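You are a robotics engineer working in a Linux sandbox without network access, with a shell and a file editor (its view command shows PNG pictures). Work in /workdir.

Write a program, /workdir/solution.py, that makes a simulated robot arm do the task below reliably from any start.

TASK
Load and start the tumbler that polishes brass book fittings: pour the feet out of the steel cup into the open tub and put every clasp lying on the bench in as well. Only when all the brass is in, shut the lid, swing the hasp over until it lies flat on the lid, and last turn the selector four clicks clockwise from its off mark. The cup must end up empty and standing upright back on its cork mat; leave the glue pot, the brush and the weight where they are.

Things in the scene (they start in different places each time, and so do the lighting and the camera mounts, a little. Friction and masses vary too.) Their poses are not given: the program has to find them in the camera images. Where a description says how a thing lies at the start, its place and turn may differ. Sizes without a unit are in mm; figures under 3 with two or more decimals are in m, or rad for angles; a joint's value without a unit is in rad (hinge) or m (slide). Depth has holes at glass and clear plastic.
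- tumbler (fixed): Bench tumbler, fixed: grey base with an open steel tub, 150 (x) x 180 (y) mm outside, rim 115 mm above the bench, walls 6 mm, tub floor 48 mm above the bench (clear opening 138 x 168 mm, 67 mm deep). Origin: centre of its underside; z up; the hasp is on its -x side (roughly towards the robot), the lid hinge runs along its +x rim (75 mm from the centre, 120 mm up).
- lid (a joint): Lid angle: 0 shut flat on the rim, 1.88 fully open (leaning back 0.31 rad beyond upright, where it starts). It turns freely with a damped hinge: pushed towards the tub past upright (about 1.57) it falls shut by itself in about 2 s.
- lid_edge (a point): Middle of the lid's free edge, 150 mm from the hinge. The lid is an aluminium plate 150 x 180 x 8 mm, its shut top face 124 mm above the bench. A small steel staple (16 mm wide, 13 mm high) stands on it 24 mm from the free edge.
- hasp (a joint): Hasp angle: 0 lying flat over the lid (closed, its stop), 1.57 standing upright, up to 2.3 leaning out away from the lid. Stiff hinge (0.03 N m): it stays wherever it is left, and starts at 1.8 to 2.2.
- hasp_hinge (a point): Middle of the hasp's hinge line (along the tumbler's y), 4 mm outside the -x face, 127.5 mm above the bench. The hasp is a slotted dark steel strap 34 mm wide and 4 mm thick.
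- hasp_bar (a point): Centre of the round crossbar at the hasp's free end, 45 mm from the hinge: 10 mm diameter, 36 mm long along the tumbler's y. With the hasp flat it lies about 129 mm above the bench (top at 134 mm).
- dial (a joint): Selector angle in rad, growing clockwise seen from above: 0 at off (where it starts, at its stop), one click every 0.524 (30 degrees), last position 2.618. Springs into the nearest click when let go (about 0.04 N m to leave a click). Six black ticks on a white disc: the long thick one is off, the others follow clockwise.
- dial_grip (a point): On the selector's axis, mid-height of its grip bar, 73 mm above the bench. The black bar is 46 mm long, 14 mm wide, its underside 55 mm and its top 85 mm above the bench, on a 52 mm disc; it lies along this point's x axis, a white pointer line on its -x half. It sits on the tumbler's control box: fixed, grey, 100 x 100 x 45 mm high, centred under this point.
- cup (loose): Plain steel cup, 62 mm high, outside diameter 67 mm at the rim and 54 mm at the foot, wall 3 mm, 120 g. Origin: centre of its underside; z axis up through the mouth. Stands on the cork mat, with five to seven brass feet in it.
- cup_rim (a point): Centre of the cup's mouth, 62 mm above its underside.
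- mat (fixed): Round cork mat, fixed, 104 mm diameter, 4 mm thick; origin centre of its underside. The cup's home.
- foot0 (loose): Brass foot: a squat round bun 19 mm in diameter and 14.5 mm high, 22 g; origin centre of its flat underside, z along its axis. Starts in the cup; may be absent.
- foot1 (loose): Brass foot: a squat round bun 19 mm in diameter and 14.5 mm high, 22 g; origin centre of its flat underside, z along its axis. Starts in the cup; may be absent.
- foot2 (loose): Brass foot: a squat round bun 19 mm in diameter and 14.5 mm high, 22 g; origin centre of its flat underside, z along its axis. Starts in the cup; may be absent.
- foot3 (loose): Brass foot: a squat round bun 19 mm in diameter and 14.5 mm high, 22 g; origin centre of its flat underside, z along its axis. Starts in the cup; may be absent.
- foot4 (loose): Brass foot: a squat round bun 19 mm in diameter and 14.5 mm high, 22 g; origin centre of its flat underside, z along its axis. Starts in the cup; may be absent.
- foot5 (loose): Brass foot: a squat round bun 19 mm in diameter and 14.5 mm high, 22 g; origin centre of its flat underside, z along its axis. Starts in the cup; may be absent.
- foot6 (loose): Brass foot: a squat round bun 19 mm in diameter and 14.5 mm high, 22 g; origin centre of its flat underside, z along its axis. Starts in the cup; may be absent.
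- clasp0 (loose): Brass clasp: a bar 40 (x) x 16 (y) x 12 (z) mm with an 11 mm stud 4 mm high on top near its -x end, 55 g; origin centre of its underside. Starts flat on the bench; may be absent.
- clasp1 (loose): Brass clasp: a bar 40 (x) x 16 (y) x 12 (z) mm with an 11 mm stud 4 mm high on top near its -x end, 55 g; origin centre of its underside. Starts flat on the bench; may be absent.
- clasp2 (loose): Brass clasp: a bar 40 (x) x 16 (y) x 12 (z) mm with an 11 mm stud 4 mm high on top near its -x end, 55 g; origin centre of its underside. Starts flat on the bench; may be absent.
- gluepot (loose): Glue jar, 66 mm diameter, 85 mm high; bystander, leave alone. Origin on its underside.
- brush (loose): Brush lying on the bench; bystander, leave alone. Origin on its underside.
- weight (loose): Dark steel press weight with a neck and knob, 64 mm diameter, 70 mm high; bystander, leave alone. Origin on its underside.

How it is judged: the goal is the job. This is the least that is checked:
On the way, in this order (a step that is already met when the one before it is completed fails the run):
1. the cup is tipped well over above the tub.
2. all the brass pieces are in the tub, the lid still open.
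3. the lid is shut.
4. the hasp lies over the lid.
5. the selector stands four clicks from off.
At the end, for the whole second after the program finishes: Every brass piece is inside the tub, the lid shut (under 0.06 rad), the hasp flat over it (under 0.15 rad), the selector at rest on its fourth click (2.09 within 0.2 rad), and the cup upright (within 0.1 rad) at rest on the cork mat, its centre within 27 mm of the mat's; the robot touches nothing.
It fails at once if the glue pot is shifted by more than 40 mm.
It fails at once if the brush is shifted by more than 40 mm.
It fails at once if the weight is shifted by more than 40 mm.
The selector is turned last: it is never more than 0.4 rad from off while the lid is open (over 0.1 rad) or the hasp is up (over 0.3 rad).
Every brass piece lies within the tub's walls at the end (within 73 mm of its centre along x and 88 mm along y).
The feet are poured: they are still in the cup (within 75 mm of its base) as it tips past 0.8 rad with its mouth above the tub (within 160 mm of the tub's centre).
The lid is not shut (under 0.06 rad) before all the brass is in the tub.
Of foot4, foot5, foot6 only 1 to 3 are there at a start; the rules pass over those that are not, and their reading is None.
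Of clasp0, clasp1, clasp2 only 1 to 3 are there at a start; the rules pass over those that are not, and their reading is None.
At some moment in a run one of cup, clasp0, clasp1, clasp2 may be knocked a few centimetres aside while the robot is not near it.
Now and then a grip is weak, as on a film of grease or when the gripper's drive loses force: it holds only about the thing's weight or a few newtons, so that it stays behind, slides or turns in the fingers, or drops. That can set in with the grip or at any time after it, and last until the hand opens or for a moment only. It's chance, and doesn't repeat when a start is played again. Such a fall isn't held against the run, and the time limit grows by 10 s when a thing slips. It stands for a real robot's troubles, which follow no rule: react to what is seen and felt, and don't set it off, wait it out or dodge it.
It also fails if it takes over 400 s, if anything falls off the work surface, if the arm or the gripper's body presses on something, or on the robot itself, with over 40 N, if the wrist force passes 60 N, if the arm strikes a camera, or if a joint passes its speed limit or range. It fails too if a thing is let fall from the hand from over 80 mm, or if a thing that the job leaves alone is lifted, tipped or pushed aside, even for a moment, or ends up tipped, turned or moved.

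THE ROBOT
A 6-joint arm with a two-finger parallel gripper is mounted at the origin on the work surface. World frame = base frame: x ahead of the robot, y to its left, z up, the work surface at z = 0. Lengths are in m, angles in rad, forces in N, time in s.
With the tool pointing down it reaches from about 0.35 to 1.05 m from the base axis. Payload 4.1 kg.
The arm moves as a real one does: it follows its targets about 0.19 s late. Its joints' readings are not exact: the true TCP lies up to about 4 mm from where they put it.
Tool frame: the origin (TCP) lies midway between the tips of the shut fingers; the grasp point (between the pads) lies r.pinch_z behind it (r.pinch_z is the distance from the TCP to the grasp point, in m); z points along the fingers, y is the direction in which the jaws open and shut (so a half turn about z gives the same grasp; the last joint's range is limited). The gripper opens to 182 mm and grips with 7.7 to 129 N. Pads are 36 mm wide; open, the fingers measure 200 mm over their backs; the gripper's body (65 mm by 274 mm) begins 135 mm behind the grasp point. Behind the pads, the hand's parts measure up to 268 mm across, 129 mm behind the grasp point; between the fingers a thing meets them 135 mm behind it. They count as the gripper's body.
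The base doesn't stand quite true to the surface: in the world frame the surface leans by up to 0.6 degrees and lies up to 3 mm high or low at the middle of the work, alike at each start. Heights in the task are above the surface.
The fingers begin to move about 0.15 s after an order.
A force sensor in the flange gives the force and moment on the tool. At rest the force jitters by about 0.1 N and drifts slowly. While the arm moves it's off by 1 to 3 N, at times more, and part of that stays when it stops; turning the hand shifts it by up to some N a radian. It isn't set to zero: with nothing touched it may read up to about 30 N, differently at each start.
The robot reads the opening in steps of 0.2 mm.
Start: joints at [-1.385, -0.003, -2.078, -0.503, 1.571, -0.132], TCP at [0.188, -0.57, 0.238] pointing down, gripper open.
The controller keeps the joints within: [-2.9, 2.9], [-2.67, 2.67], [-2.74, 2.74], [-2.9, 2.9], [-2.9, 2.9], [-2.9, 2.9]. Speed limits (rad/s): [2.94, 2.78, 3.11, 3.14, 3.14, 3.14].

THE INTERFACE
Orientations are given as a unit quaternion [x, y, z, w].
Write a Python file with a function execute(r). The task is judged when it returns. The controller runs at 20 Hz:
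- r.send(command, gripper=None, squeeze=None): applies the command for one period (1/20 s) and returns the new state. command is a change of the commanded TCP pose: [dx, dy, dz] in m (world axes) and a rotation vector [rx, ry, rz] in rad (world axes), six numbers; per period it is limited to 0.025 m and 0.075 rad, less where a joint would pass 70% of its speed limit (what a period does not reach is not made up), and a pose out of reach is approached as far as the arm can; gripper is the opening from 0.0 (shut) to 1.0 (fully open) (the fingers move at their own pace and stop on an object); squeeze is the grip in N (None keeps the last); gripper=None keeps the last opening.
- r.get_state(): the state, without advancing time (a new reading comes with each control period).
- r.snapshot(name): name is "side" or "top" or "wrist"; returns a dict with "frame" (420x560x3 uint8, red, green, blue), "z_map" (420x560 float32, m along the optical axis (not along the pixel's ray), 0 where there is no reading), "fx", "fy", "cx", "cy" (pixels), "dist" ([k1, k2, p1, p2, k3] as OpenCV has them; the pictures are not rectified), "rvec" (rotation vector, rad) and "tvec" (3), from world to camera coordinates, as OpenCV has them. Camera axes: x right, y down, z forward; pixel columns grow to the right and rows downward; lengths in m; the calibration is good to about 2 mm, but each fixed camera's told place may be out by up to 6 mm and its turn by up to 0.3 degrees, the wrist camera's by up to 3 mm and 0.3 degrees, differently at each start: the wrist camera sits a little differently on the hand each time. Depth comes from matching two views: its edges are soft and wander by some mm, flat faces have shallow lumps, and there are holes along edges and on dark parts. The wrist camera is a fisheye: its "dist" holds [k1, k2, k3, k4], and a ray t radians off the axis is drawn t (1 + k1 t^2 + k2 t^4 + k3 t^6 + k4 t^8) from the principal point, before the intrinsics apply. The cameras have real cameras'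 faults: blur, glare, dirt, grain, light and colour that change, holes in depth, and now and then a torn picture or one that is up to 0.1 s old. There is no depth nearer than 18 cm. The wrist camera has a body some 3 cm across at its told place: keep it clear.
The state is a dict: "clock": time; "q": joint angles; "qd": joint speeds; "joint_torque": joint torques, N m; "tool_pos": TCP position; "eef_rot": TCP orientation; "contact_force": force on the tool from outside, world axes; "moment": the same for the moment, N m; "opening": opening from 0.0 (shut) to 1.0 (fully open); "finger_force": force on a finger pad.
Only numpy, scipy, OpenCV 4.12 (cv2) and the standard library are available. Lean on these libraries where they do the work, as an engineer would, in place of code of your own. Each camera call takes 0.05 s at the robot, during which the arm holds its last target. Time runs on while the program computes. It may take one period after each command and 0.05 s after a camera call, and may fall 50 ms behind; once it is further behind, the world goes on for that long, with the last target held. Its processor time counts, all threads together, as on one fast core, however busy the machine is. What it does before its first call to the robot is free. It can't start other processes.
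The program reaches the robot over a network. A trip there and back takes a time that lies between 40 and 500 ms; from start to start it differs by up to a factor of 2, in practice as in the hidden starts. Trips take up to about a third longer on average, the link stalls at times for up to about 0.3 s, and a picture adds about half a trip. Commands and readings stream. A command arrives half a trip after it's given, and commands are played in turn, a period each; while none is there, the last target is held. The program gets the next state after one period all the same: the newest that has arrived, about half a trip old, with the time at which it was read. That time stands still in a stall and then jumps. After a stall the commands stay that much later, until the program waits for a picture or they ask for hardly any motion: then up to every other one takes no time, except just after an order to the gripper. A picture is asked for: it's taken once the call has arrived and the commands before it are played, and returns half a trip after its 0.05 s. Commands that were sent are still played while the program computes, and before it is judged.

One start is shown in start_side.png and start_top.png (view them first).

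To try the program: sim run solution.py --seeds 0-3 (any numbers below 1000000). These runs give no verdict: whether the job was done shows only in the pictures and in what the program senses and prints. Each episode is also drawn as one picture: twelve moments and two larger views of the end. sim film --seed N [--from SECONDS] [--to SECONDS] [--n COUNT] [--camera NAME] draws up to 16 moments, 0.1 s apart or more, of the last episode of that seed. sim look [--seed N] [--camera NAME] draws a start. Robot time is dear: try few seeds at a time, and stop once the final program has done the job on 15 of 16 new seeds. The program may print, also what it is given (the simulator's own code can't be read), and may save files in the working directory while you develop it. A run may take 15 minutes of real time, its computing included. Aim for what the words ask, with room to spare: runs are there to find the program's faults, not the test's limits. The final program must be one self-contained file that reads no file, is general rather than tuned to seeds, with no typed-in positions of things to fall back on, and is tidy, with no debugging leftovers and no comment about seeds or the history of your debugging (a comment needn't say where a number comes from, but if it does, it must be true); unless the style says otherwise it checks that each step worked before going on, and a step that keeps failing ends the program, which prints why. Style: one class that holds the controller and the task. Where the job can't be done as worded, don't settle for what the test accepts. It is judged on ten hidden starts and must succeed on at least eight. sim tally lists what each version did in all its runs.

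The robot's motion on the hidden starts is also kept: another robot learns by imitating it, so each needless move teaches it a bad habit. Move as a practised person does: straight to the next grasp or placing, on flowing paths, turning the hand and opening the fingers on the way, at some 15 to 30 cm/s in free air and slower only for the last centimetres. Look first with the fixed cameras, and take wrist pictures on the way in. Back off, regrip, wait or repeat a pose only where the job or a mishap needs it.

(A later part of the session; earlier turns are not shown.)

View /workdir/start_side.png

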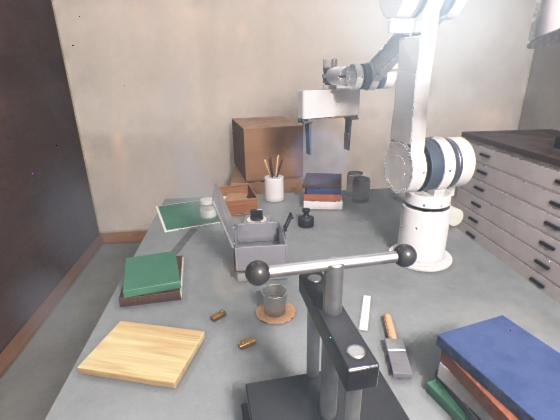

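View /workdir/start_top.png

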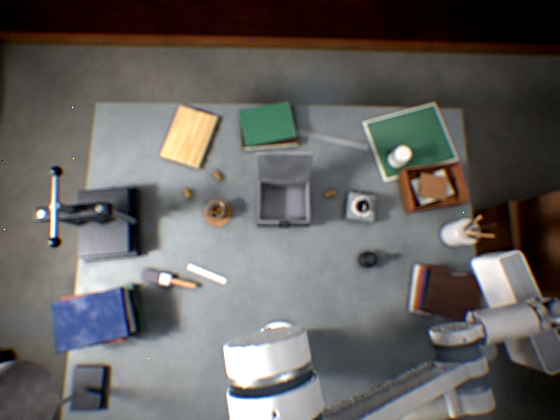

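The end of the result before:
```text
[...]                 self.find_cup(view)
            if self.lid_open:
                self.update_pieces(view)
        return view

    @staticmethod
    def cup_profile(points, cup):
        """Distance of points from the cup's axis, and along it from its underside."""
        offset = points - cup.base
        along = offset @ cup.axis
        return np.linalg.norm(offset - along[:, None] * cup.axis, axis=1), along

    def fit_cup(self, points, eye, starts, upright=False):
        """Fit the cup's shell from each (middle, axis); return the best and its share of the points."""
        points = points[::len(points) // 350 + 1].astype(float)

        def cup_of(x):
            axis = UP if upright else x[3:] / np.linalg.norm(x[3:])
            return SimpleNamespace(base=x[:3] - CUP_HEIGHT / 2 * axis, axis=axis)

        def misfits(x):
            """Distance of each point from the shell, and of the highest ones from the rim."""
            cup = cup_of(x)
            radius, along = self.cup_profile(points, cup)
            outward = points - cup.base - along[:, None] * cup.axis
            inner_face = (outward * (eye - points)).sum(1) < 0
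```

```bash
cd /workdir && python3 -m py_compile solution.py && wc -l solution.py && sed -n 1,440p solution.py
```

```bash
cd /workdir && sed -n 440,860p solution.py
```

```bash
cd /workdir && sed -n 860,1300p solution.py
```

```text
1314 solution.py
"""Load the tumbler with the brass, shut and latch its lid, and set its selector.

A hand pose is (x, y, z, yaw, pitch, roll). Pitch 0 points the fingers down, a
positive pitch swings them towards the heading `yaw`, which is the side the wrist
camera is on, and roll tilts the jaws' axis out of level. Units are m, rad, N and s.
"""
from types import SimpleNamespace

import cv2
import numpy as np
from scipy import ndimage
from scipy.optimize import least_squares
from scipy.spatial import ConvexHull
from scipy.spatial.transform import Rotation

# Arm and hand; the link lengths were fitted to the robot's joint and tool readings.
PERIOD = 0.05
SHOULDER_Z, SIDE_OFFSET = 0.31158, 0.0787
UPPER_ARM, FOREARM, WRIST_LINK, HAND_LENGTH = 0.44826, 0.42654, 0.22274, 0.31554
JOINT_RANGE = np.array([2.9, 2.67, 2.74, 2.9, 2.9, 2.9])
STROKE, PAD_HALF, FINGER_THICK = 0.182, 0.018, 0.010
# Where the fingers' front edge, middle and tip show in the wrist camera's soft depth, on average.
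FINGERS_SEEN = np.array([0.0173, 0.0, -0.0057])
FAST, NEAR, SLOW = 0.27, 0.14, 0.06
TURN_RATE, JOINT_RATE = 1.15, 1.5

# The things of the task.
TUB_X, TUB_Y, TUB_WALL, TUB_RIM, TUB_FLOOR = 0.075, 0.090, 0.006, 0.115, 0.048
LID_HINGE_Z, LID_LENGTH, LID_HALF_THICK, LID_OPEN = 0.120, 0.150, 0.004, 1.88
HASP_X, HASP_Z, HASP_LENGTH, HASP_BAR_R, HASP_FLAT_TOP = -0.079, 0.1275, 0.045, 0.005, 0.134
CUP_HEIGHT, CUP_FOOT_R, CUP_RIM_R, CUP_WALL = 0.062, 0.027, 0.0335, 0.003
MAT_R, MAT_THICK = 0.052, 0.004
BOX_TOP, BAR_TOP, BAR_LENGTH, BAR_WIDTH, CLICK = 0.045, 0.085, 0.046, 0.014, np.pi / 6

# The pour's final tilt; the opening for the cup, and the gap below which it is lost; the grips.
POUR_TILT, CUP_JAW, CUP_LOST_GAP = 2.2, 0.09, 0.045
CUP_SQUEEZE, PIECE_SQUEEZE = 60, 30
# Forking the selector's bar: the opening on the way in, how deep, and the play left.
BAR_JAW, FORK_DEPTH, FORK_PLAY = 0.04, 0.018, 0.007

# How round things show in depth from above: rings of (inner radius, outer radius, height).
CUP_RINGS = ((0, 0.014, 0.022), (0.024, 0.033, 0.042), (0.043, 0.052, 0.004))
EMPTY_CUP_RINGS = ((0, 0.014, 0.009), *CUP_RINGS[1:])
DIAL_RINGS = ((0, 0.008, 0.075), (0.028, 0.046, 0.046), (0.074, 0.082, 0.0))
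MAT_RINGS = ((0.036, 0.050, MAT_THICK), (0.054, 0.068, 0.0))

# Plan-view grid for obstacles, and the margins by which they are grown.
CELL, GRID_ORIGIN, GRID_SHAPE = 0.004, np.array([-0.1, -1.0]), (325, 500)
MARGINS = (0.0, 0.008, 0.012, 0.02, 0.032, 0.064, 0.08)
UP = np.array([0.0, 0.0, 1.0])


class Mishap(Exception):
    """A step did not work; it may be tried again."""


class GiveUp(Exception):
    """The job cannot be finished."""


class TumblerJob:
    def __init__(self, robot):
        self.r = robot
        self.state = robot.get_state()
        self.adopt_measured_pose()
        self.jaw, self.squeeze = STROKE, 0.0
        self.rays = {}
        self.cells = GRID_ORIGIN + CELL * np.stack(np.indices(GRID_SHAPE), axis=-1)
        self.lid_open, self.emptied, self.cup_lost = True, False, False
        self.held = self.off_yaw = None
        self.hasp_press = 0.0023  # joint friction leaves the hand about this far above its target
        self.carrying = False
        self.pieces, self.loaded = [], 0
        self.way_out = []
        self.bench, self.camera_error = np.zeros(3), np.zeros(3)

    # ------------------------------------------------------------------ geometry

    @staticmethod
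    def wrap(angle, period=2 * np.pi):
        return (angle + period / 2) % period - period / 2

    @staticmethod
    def heading(angle):
        return np.stack([np.cos(angle), np.sin(angle), np.zeros_like(angle)], axis=-1)

    @staticmethod
    def lattice(*axes):
        return np.stack(np.meshgrid(*axes, indexing="ij"), axis=-1).reshape(-1, len(axes))

    @staticmethod
    def disc(radius, cell=CELL):
        n = round(radius / cell)
        return (np.hypot(*np.mgrid[-n:n + 1, -n:n + 1]) <= n + 0.3).astype(np.uint8)

    @classmethod
    def axes(cls, pose):
        """Rotation matrices of one or many poses."""
        yaw, pitch, roll = pose[..., 3], pose[..., 4, None], pose[..., 5, None]
        ahead, across = cls.heading(yaw), cls.heading(yaw - np.pi / 2)
        pointing = ahead * np.sin(pitch) - UP * np.cos(pitch)
        return np.stack([ahead * np.cos(pitch) + UP * np.sin(pitch), across * np.cos(roll) + pointing * np.sin(roll),
                         pointing * np.cos(roll) - across * np.sin(roll)], axis=-1)

    def pose_with(self, point, yaw, pitch=0.0, in_tool=(0.0, 0.0, 0.0), roll=0.0):
        """The pose that brings the tool-frame point `in_tool` to `point`."""
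        bearing = np.arctan2(point[1], point[0])
        pose = np.r_[point, bearing + self.wrap(yaw - bearing), pitch, roll]
        pose[:3] -= self.axes(pose) @ in_tool
        return pose

    @staticmethod
    def raised(pose, height):
        return pose + [0, 0, height, 0, 0, 0]

    def bench_z(self, xy):
        return xy[..., :2] @ self.bench[:2] + self.bench[2]

    def tub_axes(self, tub=None):
        yaw = (self.tub if tub is None else tub)[3]
        return np.column_stack([self.heading(yaw), self.heading(yaw + np.pi / 2), UP])

    def from_tub(self, *point):
        return self.tub[:3] + self.tub_axes() @ point

    def to_tub(self, points):
        return (points - self.tub[:3]) @ self.tub_axes()

    def solve_arm(self, poses):
        """Elbow-up inverse kinematics: the joints, their slack and points along the links.

        Slack is 0 at a joint limit, full stretch, the wrist's singularity or the
        arm's own base, and 1 or more comfortably far from all of them.
        """
        axes = self.axes(poses)
        tool_x, tool_y, tool_z = axes[..., 0], axes[..., 1], axes[..., 2]
        wrist = poses[:, :3] - HAND_LENGTH * tool_z
        reach = np.maximum(np.hypot(wrist[:, 0], wrist[:, 1]), SIDE_OFFSET)
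        q1 = np.arctan2(wrist[:, 1], wrist[:, 0]) - np.arcsin(SIDE_OFFSET / reach)
        out, side = self.heading(q1), self.heading(q1 + np.pi / 2)
        q5 = np.arccos(np.clip(-(tool_z * side).sum(1), -1, 1))
        lean = np.arctan2(-tool_z[:, 2], (tool_z * out).sum(1)) % (2 * np.pi)
        link = out * np.sin(lean)[:, None] + UP * np.cos(lean)[:, None]
        q6 = np.arctan2(-(link * tool_y).sum(1), (link * tool_x).sum(1))
        knuckle = wrist - WRIST_LINK * link
        u, v = (knuckle * out).sum(1), knuckle[:, 2] - SHOULDER_Z
        bend = (u * u + v * v - UPPER_ARM ** 2 - FOREARM ** 2) / (2 * UPPER_ARM * FOREARM)
        q3 = -np.arccos(np.clip(bend, -1, 1))
        q2 = np.arctan2(u, v) + np.arctan2(FOREARM * np.sin(q3), UPPER_ARM + FOREARM * np.cos(q3))
        q = np.column_stack([q1, q2, q3, lean - q2 + q3, q5, q6])
        slack = np.min([(JOINT_RANGE - 0.02 - np.abs(q)).min(1) / 0.2, (0.97 - bend) / 0.1, (np.sin(q5) - 0.25) / 0.2,
                        (q[:, 3] + 2.0) / 0.3, (u - np.interp(v, [-0.08, 0.04], [0.22, 0.11])) / 0.06], axis=0)
        elbow = UPPER_ARM * (out * np.sin(q2)[:, None] + UP * np.cos(q2)[:, None]) + SHOULDER_Z * UP
        forearm_end, housing_end = knuckle - 0.05 * side, knuckle - 0.09 * side
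        spans = [(wrist + 0.04 * tool_z, wrist - 0.03 * tool_z, 2), (wrist, knuckle, 5),
                 (knuckle, housing_end, 3), (forearm_end, elbow, 8)]
        links = np.concatenate([np.linspace(a, b, n, axis=1) for a, b, n in spans], axis=1)
        return q, slack, links

    # ----------------------------------------------------------------- obstacles

    @staticmethod
    def cell_of(points):
        index = np.rint((points[..., :2] - GRID_ORIGIN) / CELL).astype(int)
        return index[..., 0].clip(0, GRID_SHAPE[0] - 1), index[..., 1].clip(0, GRID_SHAPE[1] - 1)

    def within(self, centre, radius):
        return np.hypot(self.cells[..., 0] - centre[0], self.cells[..., 1] - centre[1]) < radius

    def tub_cells(self):
        local = (self.cells - self.tub[:2]) @ self.tub_axes()[:2, :2]
        return local[..., 0], np.abs(local[..., 1])

    def fixed_heights(self):
        """Heights above the bench of all but the cup and the brass."""
        x, y = self.tub_cells()
        tub = np.where((np.abs(x) < TUB_X + 0.01) & (y < TUB_Y + 0.01), TUB_FLOOR, 0.0)
        outline = (np.abs(x) < TUB_X + 0.002) & (y < TUB_Y + 0.002)
        if self.lid_open:
            tub[outline & ((np.abs(x) > TUB_X - TUB_WALL) | (y > TUB_Y - TUB_WALL))] = TUB_RIM
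            lid = (x > TUB_X - 0.005) & (x < TUB_X - LID_LENGTH * np.cos(LID_OPEN) + 0.012)
            lid &= y < TUB_Y + 0.002
            tub[lid] = np.minimum(LID_HINGE_Z - (x[lid] - TUB_X + 0.005) * np.tan(LID_OPEN),
                                  LID_HINGE_Z + LID_LENGTH * np.sin(LID_OPEN))
        else:
            tub[outline] = HASP_FLAT_TOP + 0.003
        tub[(x < -TUB_X + 0.002) & (x > HASP_X - 0.036) & (y < 0.02)] = HASP_Z + 0.05
        return np.maximum(self.clutter, tub).astype(np.float32)

    def build_map(self, cup=True, skip=None):
        """Grow the obstacles by each margin, leaving out what is being handled."""
        heights = self.fixed_heights()
        if cup:
            middle = self.cup.base + CUP_HEIGHT / 2 * self.cup.axis
            upright = self.cup.axis[2] > 0.95
            cells = self.within(middle, CUP_RIM_R + (0.002 if upright else 0.012))
            top = middle[2] - self.bench_z(middle) + CUP_RIM_R
            heights[cells] = np.maximum(heights[cells], top)
        for piece in self.pieces:
            if piece is not skip:
                along = self.heading(piece.yaw) * (piece.length - piece.width) / 2
                for end in (piece.at - along, piece.at, piece.at + along):
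                    cells = self.within(end, piece.width / 2 + 0.003)
                    heights[cells] = np.maximum(heights[cells], 0.015)
        self.map, grown = {}, 0.0
        for margin in MARGINS:
            heights = cv2.dilate(heights, self.disc(margin - grown))
            self.map[margin], grown = heights, margin

    def sink(self, points, margin):
        """For each pose, how deep its points dip into the grown obstacles."""
        return (self.map[margin][self.cell_of(points)] + self.bench_z(points) - points[..., 2]).max(1)

    def placed(self, poses, points):
        return poses[:, None, :3] + points @ self.axes(poses).transpose(0, 2, 1)

    def finger_points(self, jaw):
        inner, outer = jaw / 2, jaw / 2 + FINGER_THICK
        return self.lattice(np.linspace(-PAD_HALF, PAD_HALF, 4), [-outer, -inner, inner, outer],
                            [0, -0.012, -0.025, -0.045, -0.07, -0.1, -0.13])

    def body_points(self):
        housing = self.lattice([-0.033, 0, 0.033], np.linspace(-0.137, 0.137, 11),
                               np.linspace(-0.141, -0.265, 5))
        camera = self.lattice([0.06, 0.098], [-0.023, 0.013], [-0.225, -0.261])
        return np.vstack([housing, camera])

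    def cup_points(self, held):
        across = np.cross([0, 1, 0], held.axis)
        turn = np.linspace(0, 2 * np.pi, 16, endpoint=False)[:, None]
        ring = np.cos(turn) * across + np.sin(turn) * np.cross(held.axis, across)
        return held.base + np.vstack([ring * CUP_FOOT_R, ring * CUP_RIM_R + CUP_HEIGHT * held.axis])

    def lift_needed(self, poses, tips, margin=0.02, tip_gap=0.025):
        """How far each pose must rise for hand, arm and the points `tips` to pass with room."""
        links = self.solve_arm(poses)[2]
        return np.max([self.sink(self.placed(poses, tips), margin) + tip_gap,
                       self.sink(self.placed(poses, self.body_points()), margin) + 0.014,
                       self.sink(links, 0.064) + 0.064], axis=0)

    @staticmethod
    def strain(slack):
        return np.where(slack > 0, 5 * (1 - slack).clip(0) ** 2, np.inf)

    def crowding(self, poses, jaw):
        """For each pose a cost in seconds for being near obstacles; inf if it cannot be taken."""
        _, slack, links = self.solve_arm(poses)
        fingers = self.placed(poses, self.finger_points(jaw))
        body = self.placed(poses, self.body_points())
        cost = self.strain(slack)
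        for margin, price in ((0.0, np.inf), (0.008, 6), (0.012, 1.5), (0.02, 0.4)):
            cost[self.sink(fingers, margin) > 0.002] += price
        for margin, price in ((0.0, np.inf), (0.008, 20), (0.012, 8), (0.02, 3), (0.032, 0.7)):
            cost[self.sink(body, margin) > -0.6 * margin] += price
        for margin, price in ((0.032, np.inf), (0.064, 10), (0.08, 1)):
            cost[self.sink(links, margin) > -margin] += price
        return cost

    # -------------------------------------------------------------------- motion

    def adopt_measured_pose(self):
        self.rotation = Rotation.from_quat(self.state["eef_rot"])
        axes, position = self.rotation.as_matrix(), self.state["tool_pos"]
        yaw = np.arctan2(axes[0, 1], -axes[1, 1])
        self.pose = self.pose_with(position, yaw, np.arctan2(axes[2, 0], -axes[2, 2]))

    def step(self, pose, jaw=None, squeeze=None):
        rotation = Rotation.from_matrix(self.axes(pose))
        command = np.r_[pose[:3] - self.pose[:3], (rotation * self.rotation.inv()).as_rotvec()]
        if jaw is not None:
            self.jaw = jaw
        self.state = self.r.send(command, gripper=None if jaw is None else jaw / STROKE, squeeze=squeeze)
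        self.pose, self.rotation = pose, rotation

    def pause(self, seconds):
        for _ in range(round(seconds / PERIOD)):
            self.step(self.pose)

    def gap(self):
        return self.state["opening"] * STROKE

    @staticmethod
    def turn_time(change):
        return np.linalg.norm(change[..., 3:] * [1, 1.2, 1.2], axis=-1) / TURN_RATE

    def travel_time(self, a, b):
        return np.hypot(np.linalg.norm((b - a)[..., :3], axis=-1) / FAST, self.turn_time(b - a))

    @staticmethod
    def arch(progress, heights):
        """The lowest concave profile that is nowhere under `heights`."""
        floor = heights.min() - 1
        points = np.vstack([np.c_[progress, heights], [[progress[0], floor], [progress[-1], floor]]])
        top = np.sort(ConvexHull(points).vertices)[:-2]
        return np.interp(progress, progress[top], heights[top])

    def route(self, start, goal, load=None, margin=0.02):
        """Waypoints of a flat arc from `start` to `goal` over whatever lies between."""
        progress = np.linspace(0, 1, 41)
        poses = start + progress[:, None] * (goal - start)
        radius = np.hypot(poses[:, 0], poses[:, 1])
        poses[:, :2] *= np.maximum(1, min(radius[0], radius[-1], 0.45) / radius)[:, None]
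        tips = self.finger_points(min(self.jaw, 0.1))
        lift = self.lift_needed(poses, tips if load is None else np.vstack([tips, load]), margin).clip(0)
        lift[[0, -1]] = 0
        poses[:, 2] = self.arch(progress, poses[:, 2] + lift)
        return [(pose, FAST) for pose in poses[1:]]

    def trajectory(self, waypoints):
        """One pose per period through (pose, speed) waypoints, with the corners blended."""
        poses, speeds = [self.pose[None]], []
        for pose, speed in waypoints:
            n = int(self.travel_time(poses[-1][-1], pose) / 0.06) + 1
            poses.append(np.linspace(poses[-1][-1], pose, n + 1)[1:])
            speeds += [speed] * n
        poses = np.vstack(poses)
        change, q = np.diff(poses, axis=0), self.solve_arm(poses)[0]
        joint_change = np.abs(np.diff(q, axis=0)).max(1)
        if joint_change.max() > 1 or (np.abs(q) > JOINT_RANGE).any():
            raise Mishap("the path leaves the joints' range")
        durations = np.max([np.linalg.norm(change[:, :3], axis=1) / speeds, self.turn_time(change),
                            joint_change / JOINT_RATE], axis=0) + 1e-6
        times, blend = np.r_[0, np.cumsum(durations)], np.hanning(11)
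        ticks = np.arange(-4, times[-1] / PERIOD + 5) * PERIOD
        samples = np.column_stack([np.interp(ticks, times, column) for column in poses.T])
        return ndimage.convolve1d(samples, blend / blend.sum(), axis=0, mode="nearest")[1:]

    def move(self, waypoints, jaw=None, jaw_at=0.0, holding=None, firmly=False):
        """Follow the waypoints, setting the jaws on the way.

        Stops on a bump, if the jaws close below `holding`, or if a load to be held `firmly` is not.
        """
        path = self.trajectory(waypoints)
        for i, pose in enumerate(path):
            velocity = pose - self.pose
            self.step(pose, jaw if i == int(jaw_at * len(path)) else None)
            force = self.state["contact_force"] - self.free_force
            if i > 4 and np.linalg.norm(force) > 25 and force @ (pose - path[max(i - 12, 0)])[:3] <= 0:
                for earlier in path[:i][::-1][:16]:
                    self.step(earlier)
                raise Mishap("the hand met something")
            lost = holding is not None and self.gap() < holding
            if lost or (firmly and self.grip_is_weak()):
                for share in (0.8, 0.55, 0.3, 0.1):
                    self.step(self.pose + share * velocity)
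                raise Mishap("the load slipped out of the fingers" if lost else "the grip has gone weak")

    def grip(self, squeeze):
        """Shut the fingers until they stop; return the width of what they hold."""
        self.squeeze = squeeze
        self.step(self.pose, 0.0, squeeze)
        start, gaps = self.gap(), []
        for _ in range(50):
            self.step(self.pose)
            gaps.append((self.state["clock"], self.gap()))
            earlier = [gap for clock, gap in gaps if clock < self.state["clock"] - 0.08]
            if earlier and self.gap() < start - 0.003 and earlier[-1] - self.gap() < 0.0005:
                break
        self.jaw = self.gap()
        return self.jaw

    def grip_is_weak(self):
        return self.state["finger_force"] < self.squeeze / 4

    def release(self, jaw):
        start = self.gap()
        self.step(self.pose, jaw)
        for _ in range(30):
            self.step(self.pose)
            if self.gap() > min(start + 0.003, jaw - 0.002):
                break

    # ------------------------------------------------------------------- cameras

    def look(self, name="wrist"):
        """A picture as world points with their height above the bench and their colour."""
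        if name == "wrist":
            self.pause(0.15)
        shot = self.r.snapshot(name)
        self.state = self.r.get_state()
        self.free_force = self.state["contact_force"]
        depth = shot["z_map"]
        if name not in self.rays:
            matrix = np.array([[shot["fx"], 0, shot["cx"]], [0, shot["fy"], shot["cy"]], [0, 0, 1]])
            pixels = np.indices(depth.shape, np.float32)[::-1].reshape(2, -1).T[:, None].copy()
            undistort = cv2.fisheye.undistortPoints if name == "wrist" else cv2.undistortPoints
            flat = undistort(pixels, matrix, np.asarray(shot["dist"], float))
            self.rays[name] = np.dstack([flat.reshape(*depth.shape, 2), np.ones_like(depth)])
        to_camera = cv2.Rodrigues(np.asarray(shot["rvec"], float))[0]
        eye = -to_camera.T @ shot["tvec"]
        rays = cv2.transform(self.rays[name], to_camera.T)
        smooth = cv2.medianBlur(depth, 3)
        valid = (smooth > 0) & ((depth == 0) | (np.abs(depth - smooth) < 0.02))
        if name == "wrist":
            eye -= self.axes(self.pose) @ self.camera_error
        points = rays[valid] * smooth[valid, None] + eye.astype(np.float32)
        colour = np.log(cv2.blur(shot["frame"], (3, 3))[valid] + np.float32(12))
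        yellow = (colour[:, 0] + colour[:, 1]) / 2 - colour[:, 2]
        plane, on_bench = self.fit_bench(points)
        height = points[:, 2] - (points[:, :2] @ plane[:2] + plane[2])
        if len(on_bench):
            yellow -= np.median(yellow[on_bench])
        keep = (height > -0.02) & (points[:, 0] > GRID_ORIGIN[0]) & (np.abs(points[:, 1]) < -GRID_ORIGIN[1])
        robot = np.zeros(depth.shape, np.uint8)
        robot[valid] = self.on_robot(points, name)
        own = points[robot[valid] > 0]
        keep &= cv2.dilate(robot, np.ones((7, 7)))[valid] == 0
        return SimpleNamespace(points=points[keep], own=own, height=height[keep], yellow=yellow[keep],
                               eye=eye, plane=plane, shows_bench=len(on_bench) > 1200,
                               per_cell=3 if name == "wrist" else 1)

    def fit_bench(self, points):
        """The bench's plane z = ax + by + c in one picture, and the indices of points on it."""
        plane, sample = self.bench, np.arange(0, len(points), 23)
        design = np.c_[points[sample, :2], np.ones(len(sample))]
        in_reach = np.hypot(design[:, 0], design[:, 1]) < 0.85
        for band in (0.016, 0.008, 0.005, 0.004):
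            on = in_reach & (np.abs(points[sample, 2] - design @ plane) < band)
            if on.sum() < 150:
                break
            hold = np.diag([0.3, 0.3, 0.0])
            plane = np.linalg.lstsq(np.vstack([design[on], hold]),
                                    np.r_[points[sample[on], 2], hold @ plane], rcond=None)[0]
        return plane, sample[on]

    def on_robot(self, points, camera):
        x, y, z = ((points - self.pose[:3].astype(np.float32)) @ self.axes(self.pose).astype(np.float32)).T
        x, y, half = np.abs(x), np.abs(y), self.gap() / 2
        if camera == "wrist":
            fingers = (x < PAD_HALF + 0.006) & (z < 0.004) & (y > half - 0.004) & (y < half + 0.018)
            return fingers | ((x < 0.04) & (z < -0.1) & (y < 0.15))
        found = (x < 0.06) & (y < half + 0.05) & (z < 0.04) & (z > -0.2)
        found |= (x < 0.12) & (y < 0.18) & (z < -0.1) & (z > -0.42)
        high = np.flatnonzero(points[:, 2] > 0.2)
        links = self.solve_arm(self.pose[None])[2][0]
        found[high] |= (np.linalg.norm(points[high, None] - links, axis=2) < 0.14).any(1)
        return found | (np.hypot(points[:, 0], points[:, 1]) < 0.27) | (points[:, 2] > 0.45)

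    def plan_view(self, view, values, sigma, among=slice(None)):
        """Smoothed mean of a per-point quantity on the grid, and the density of points."""
```

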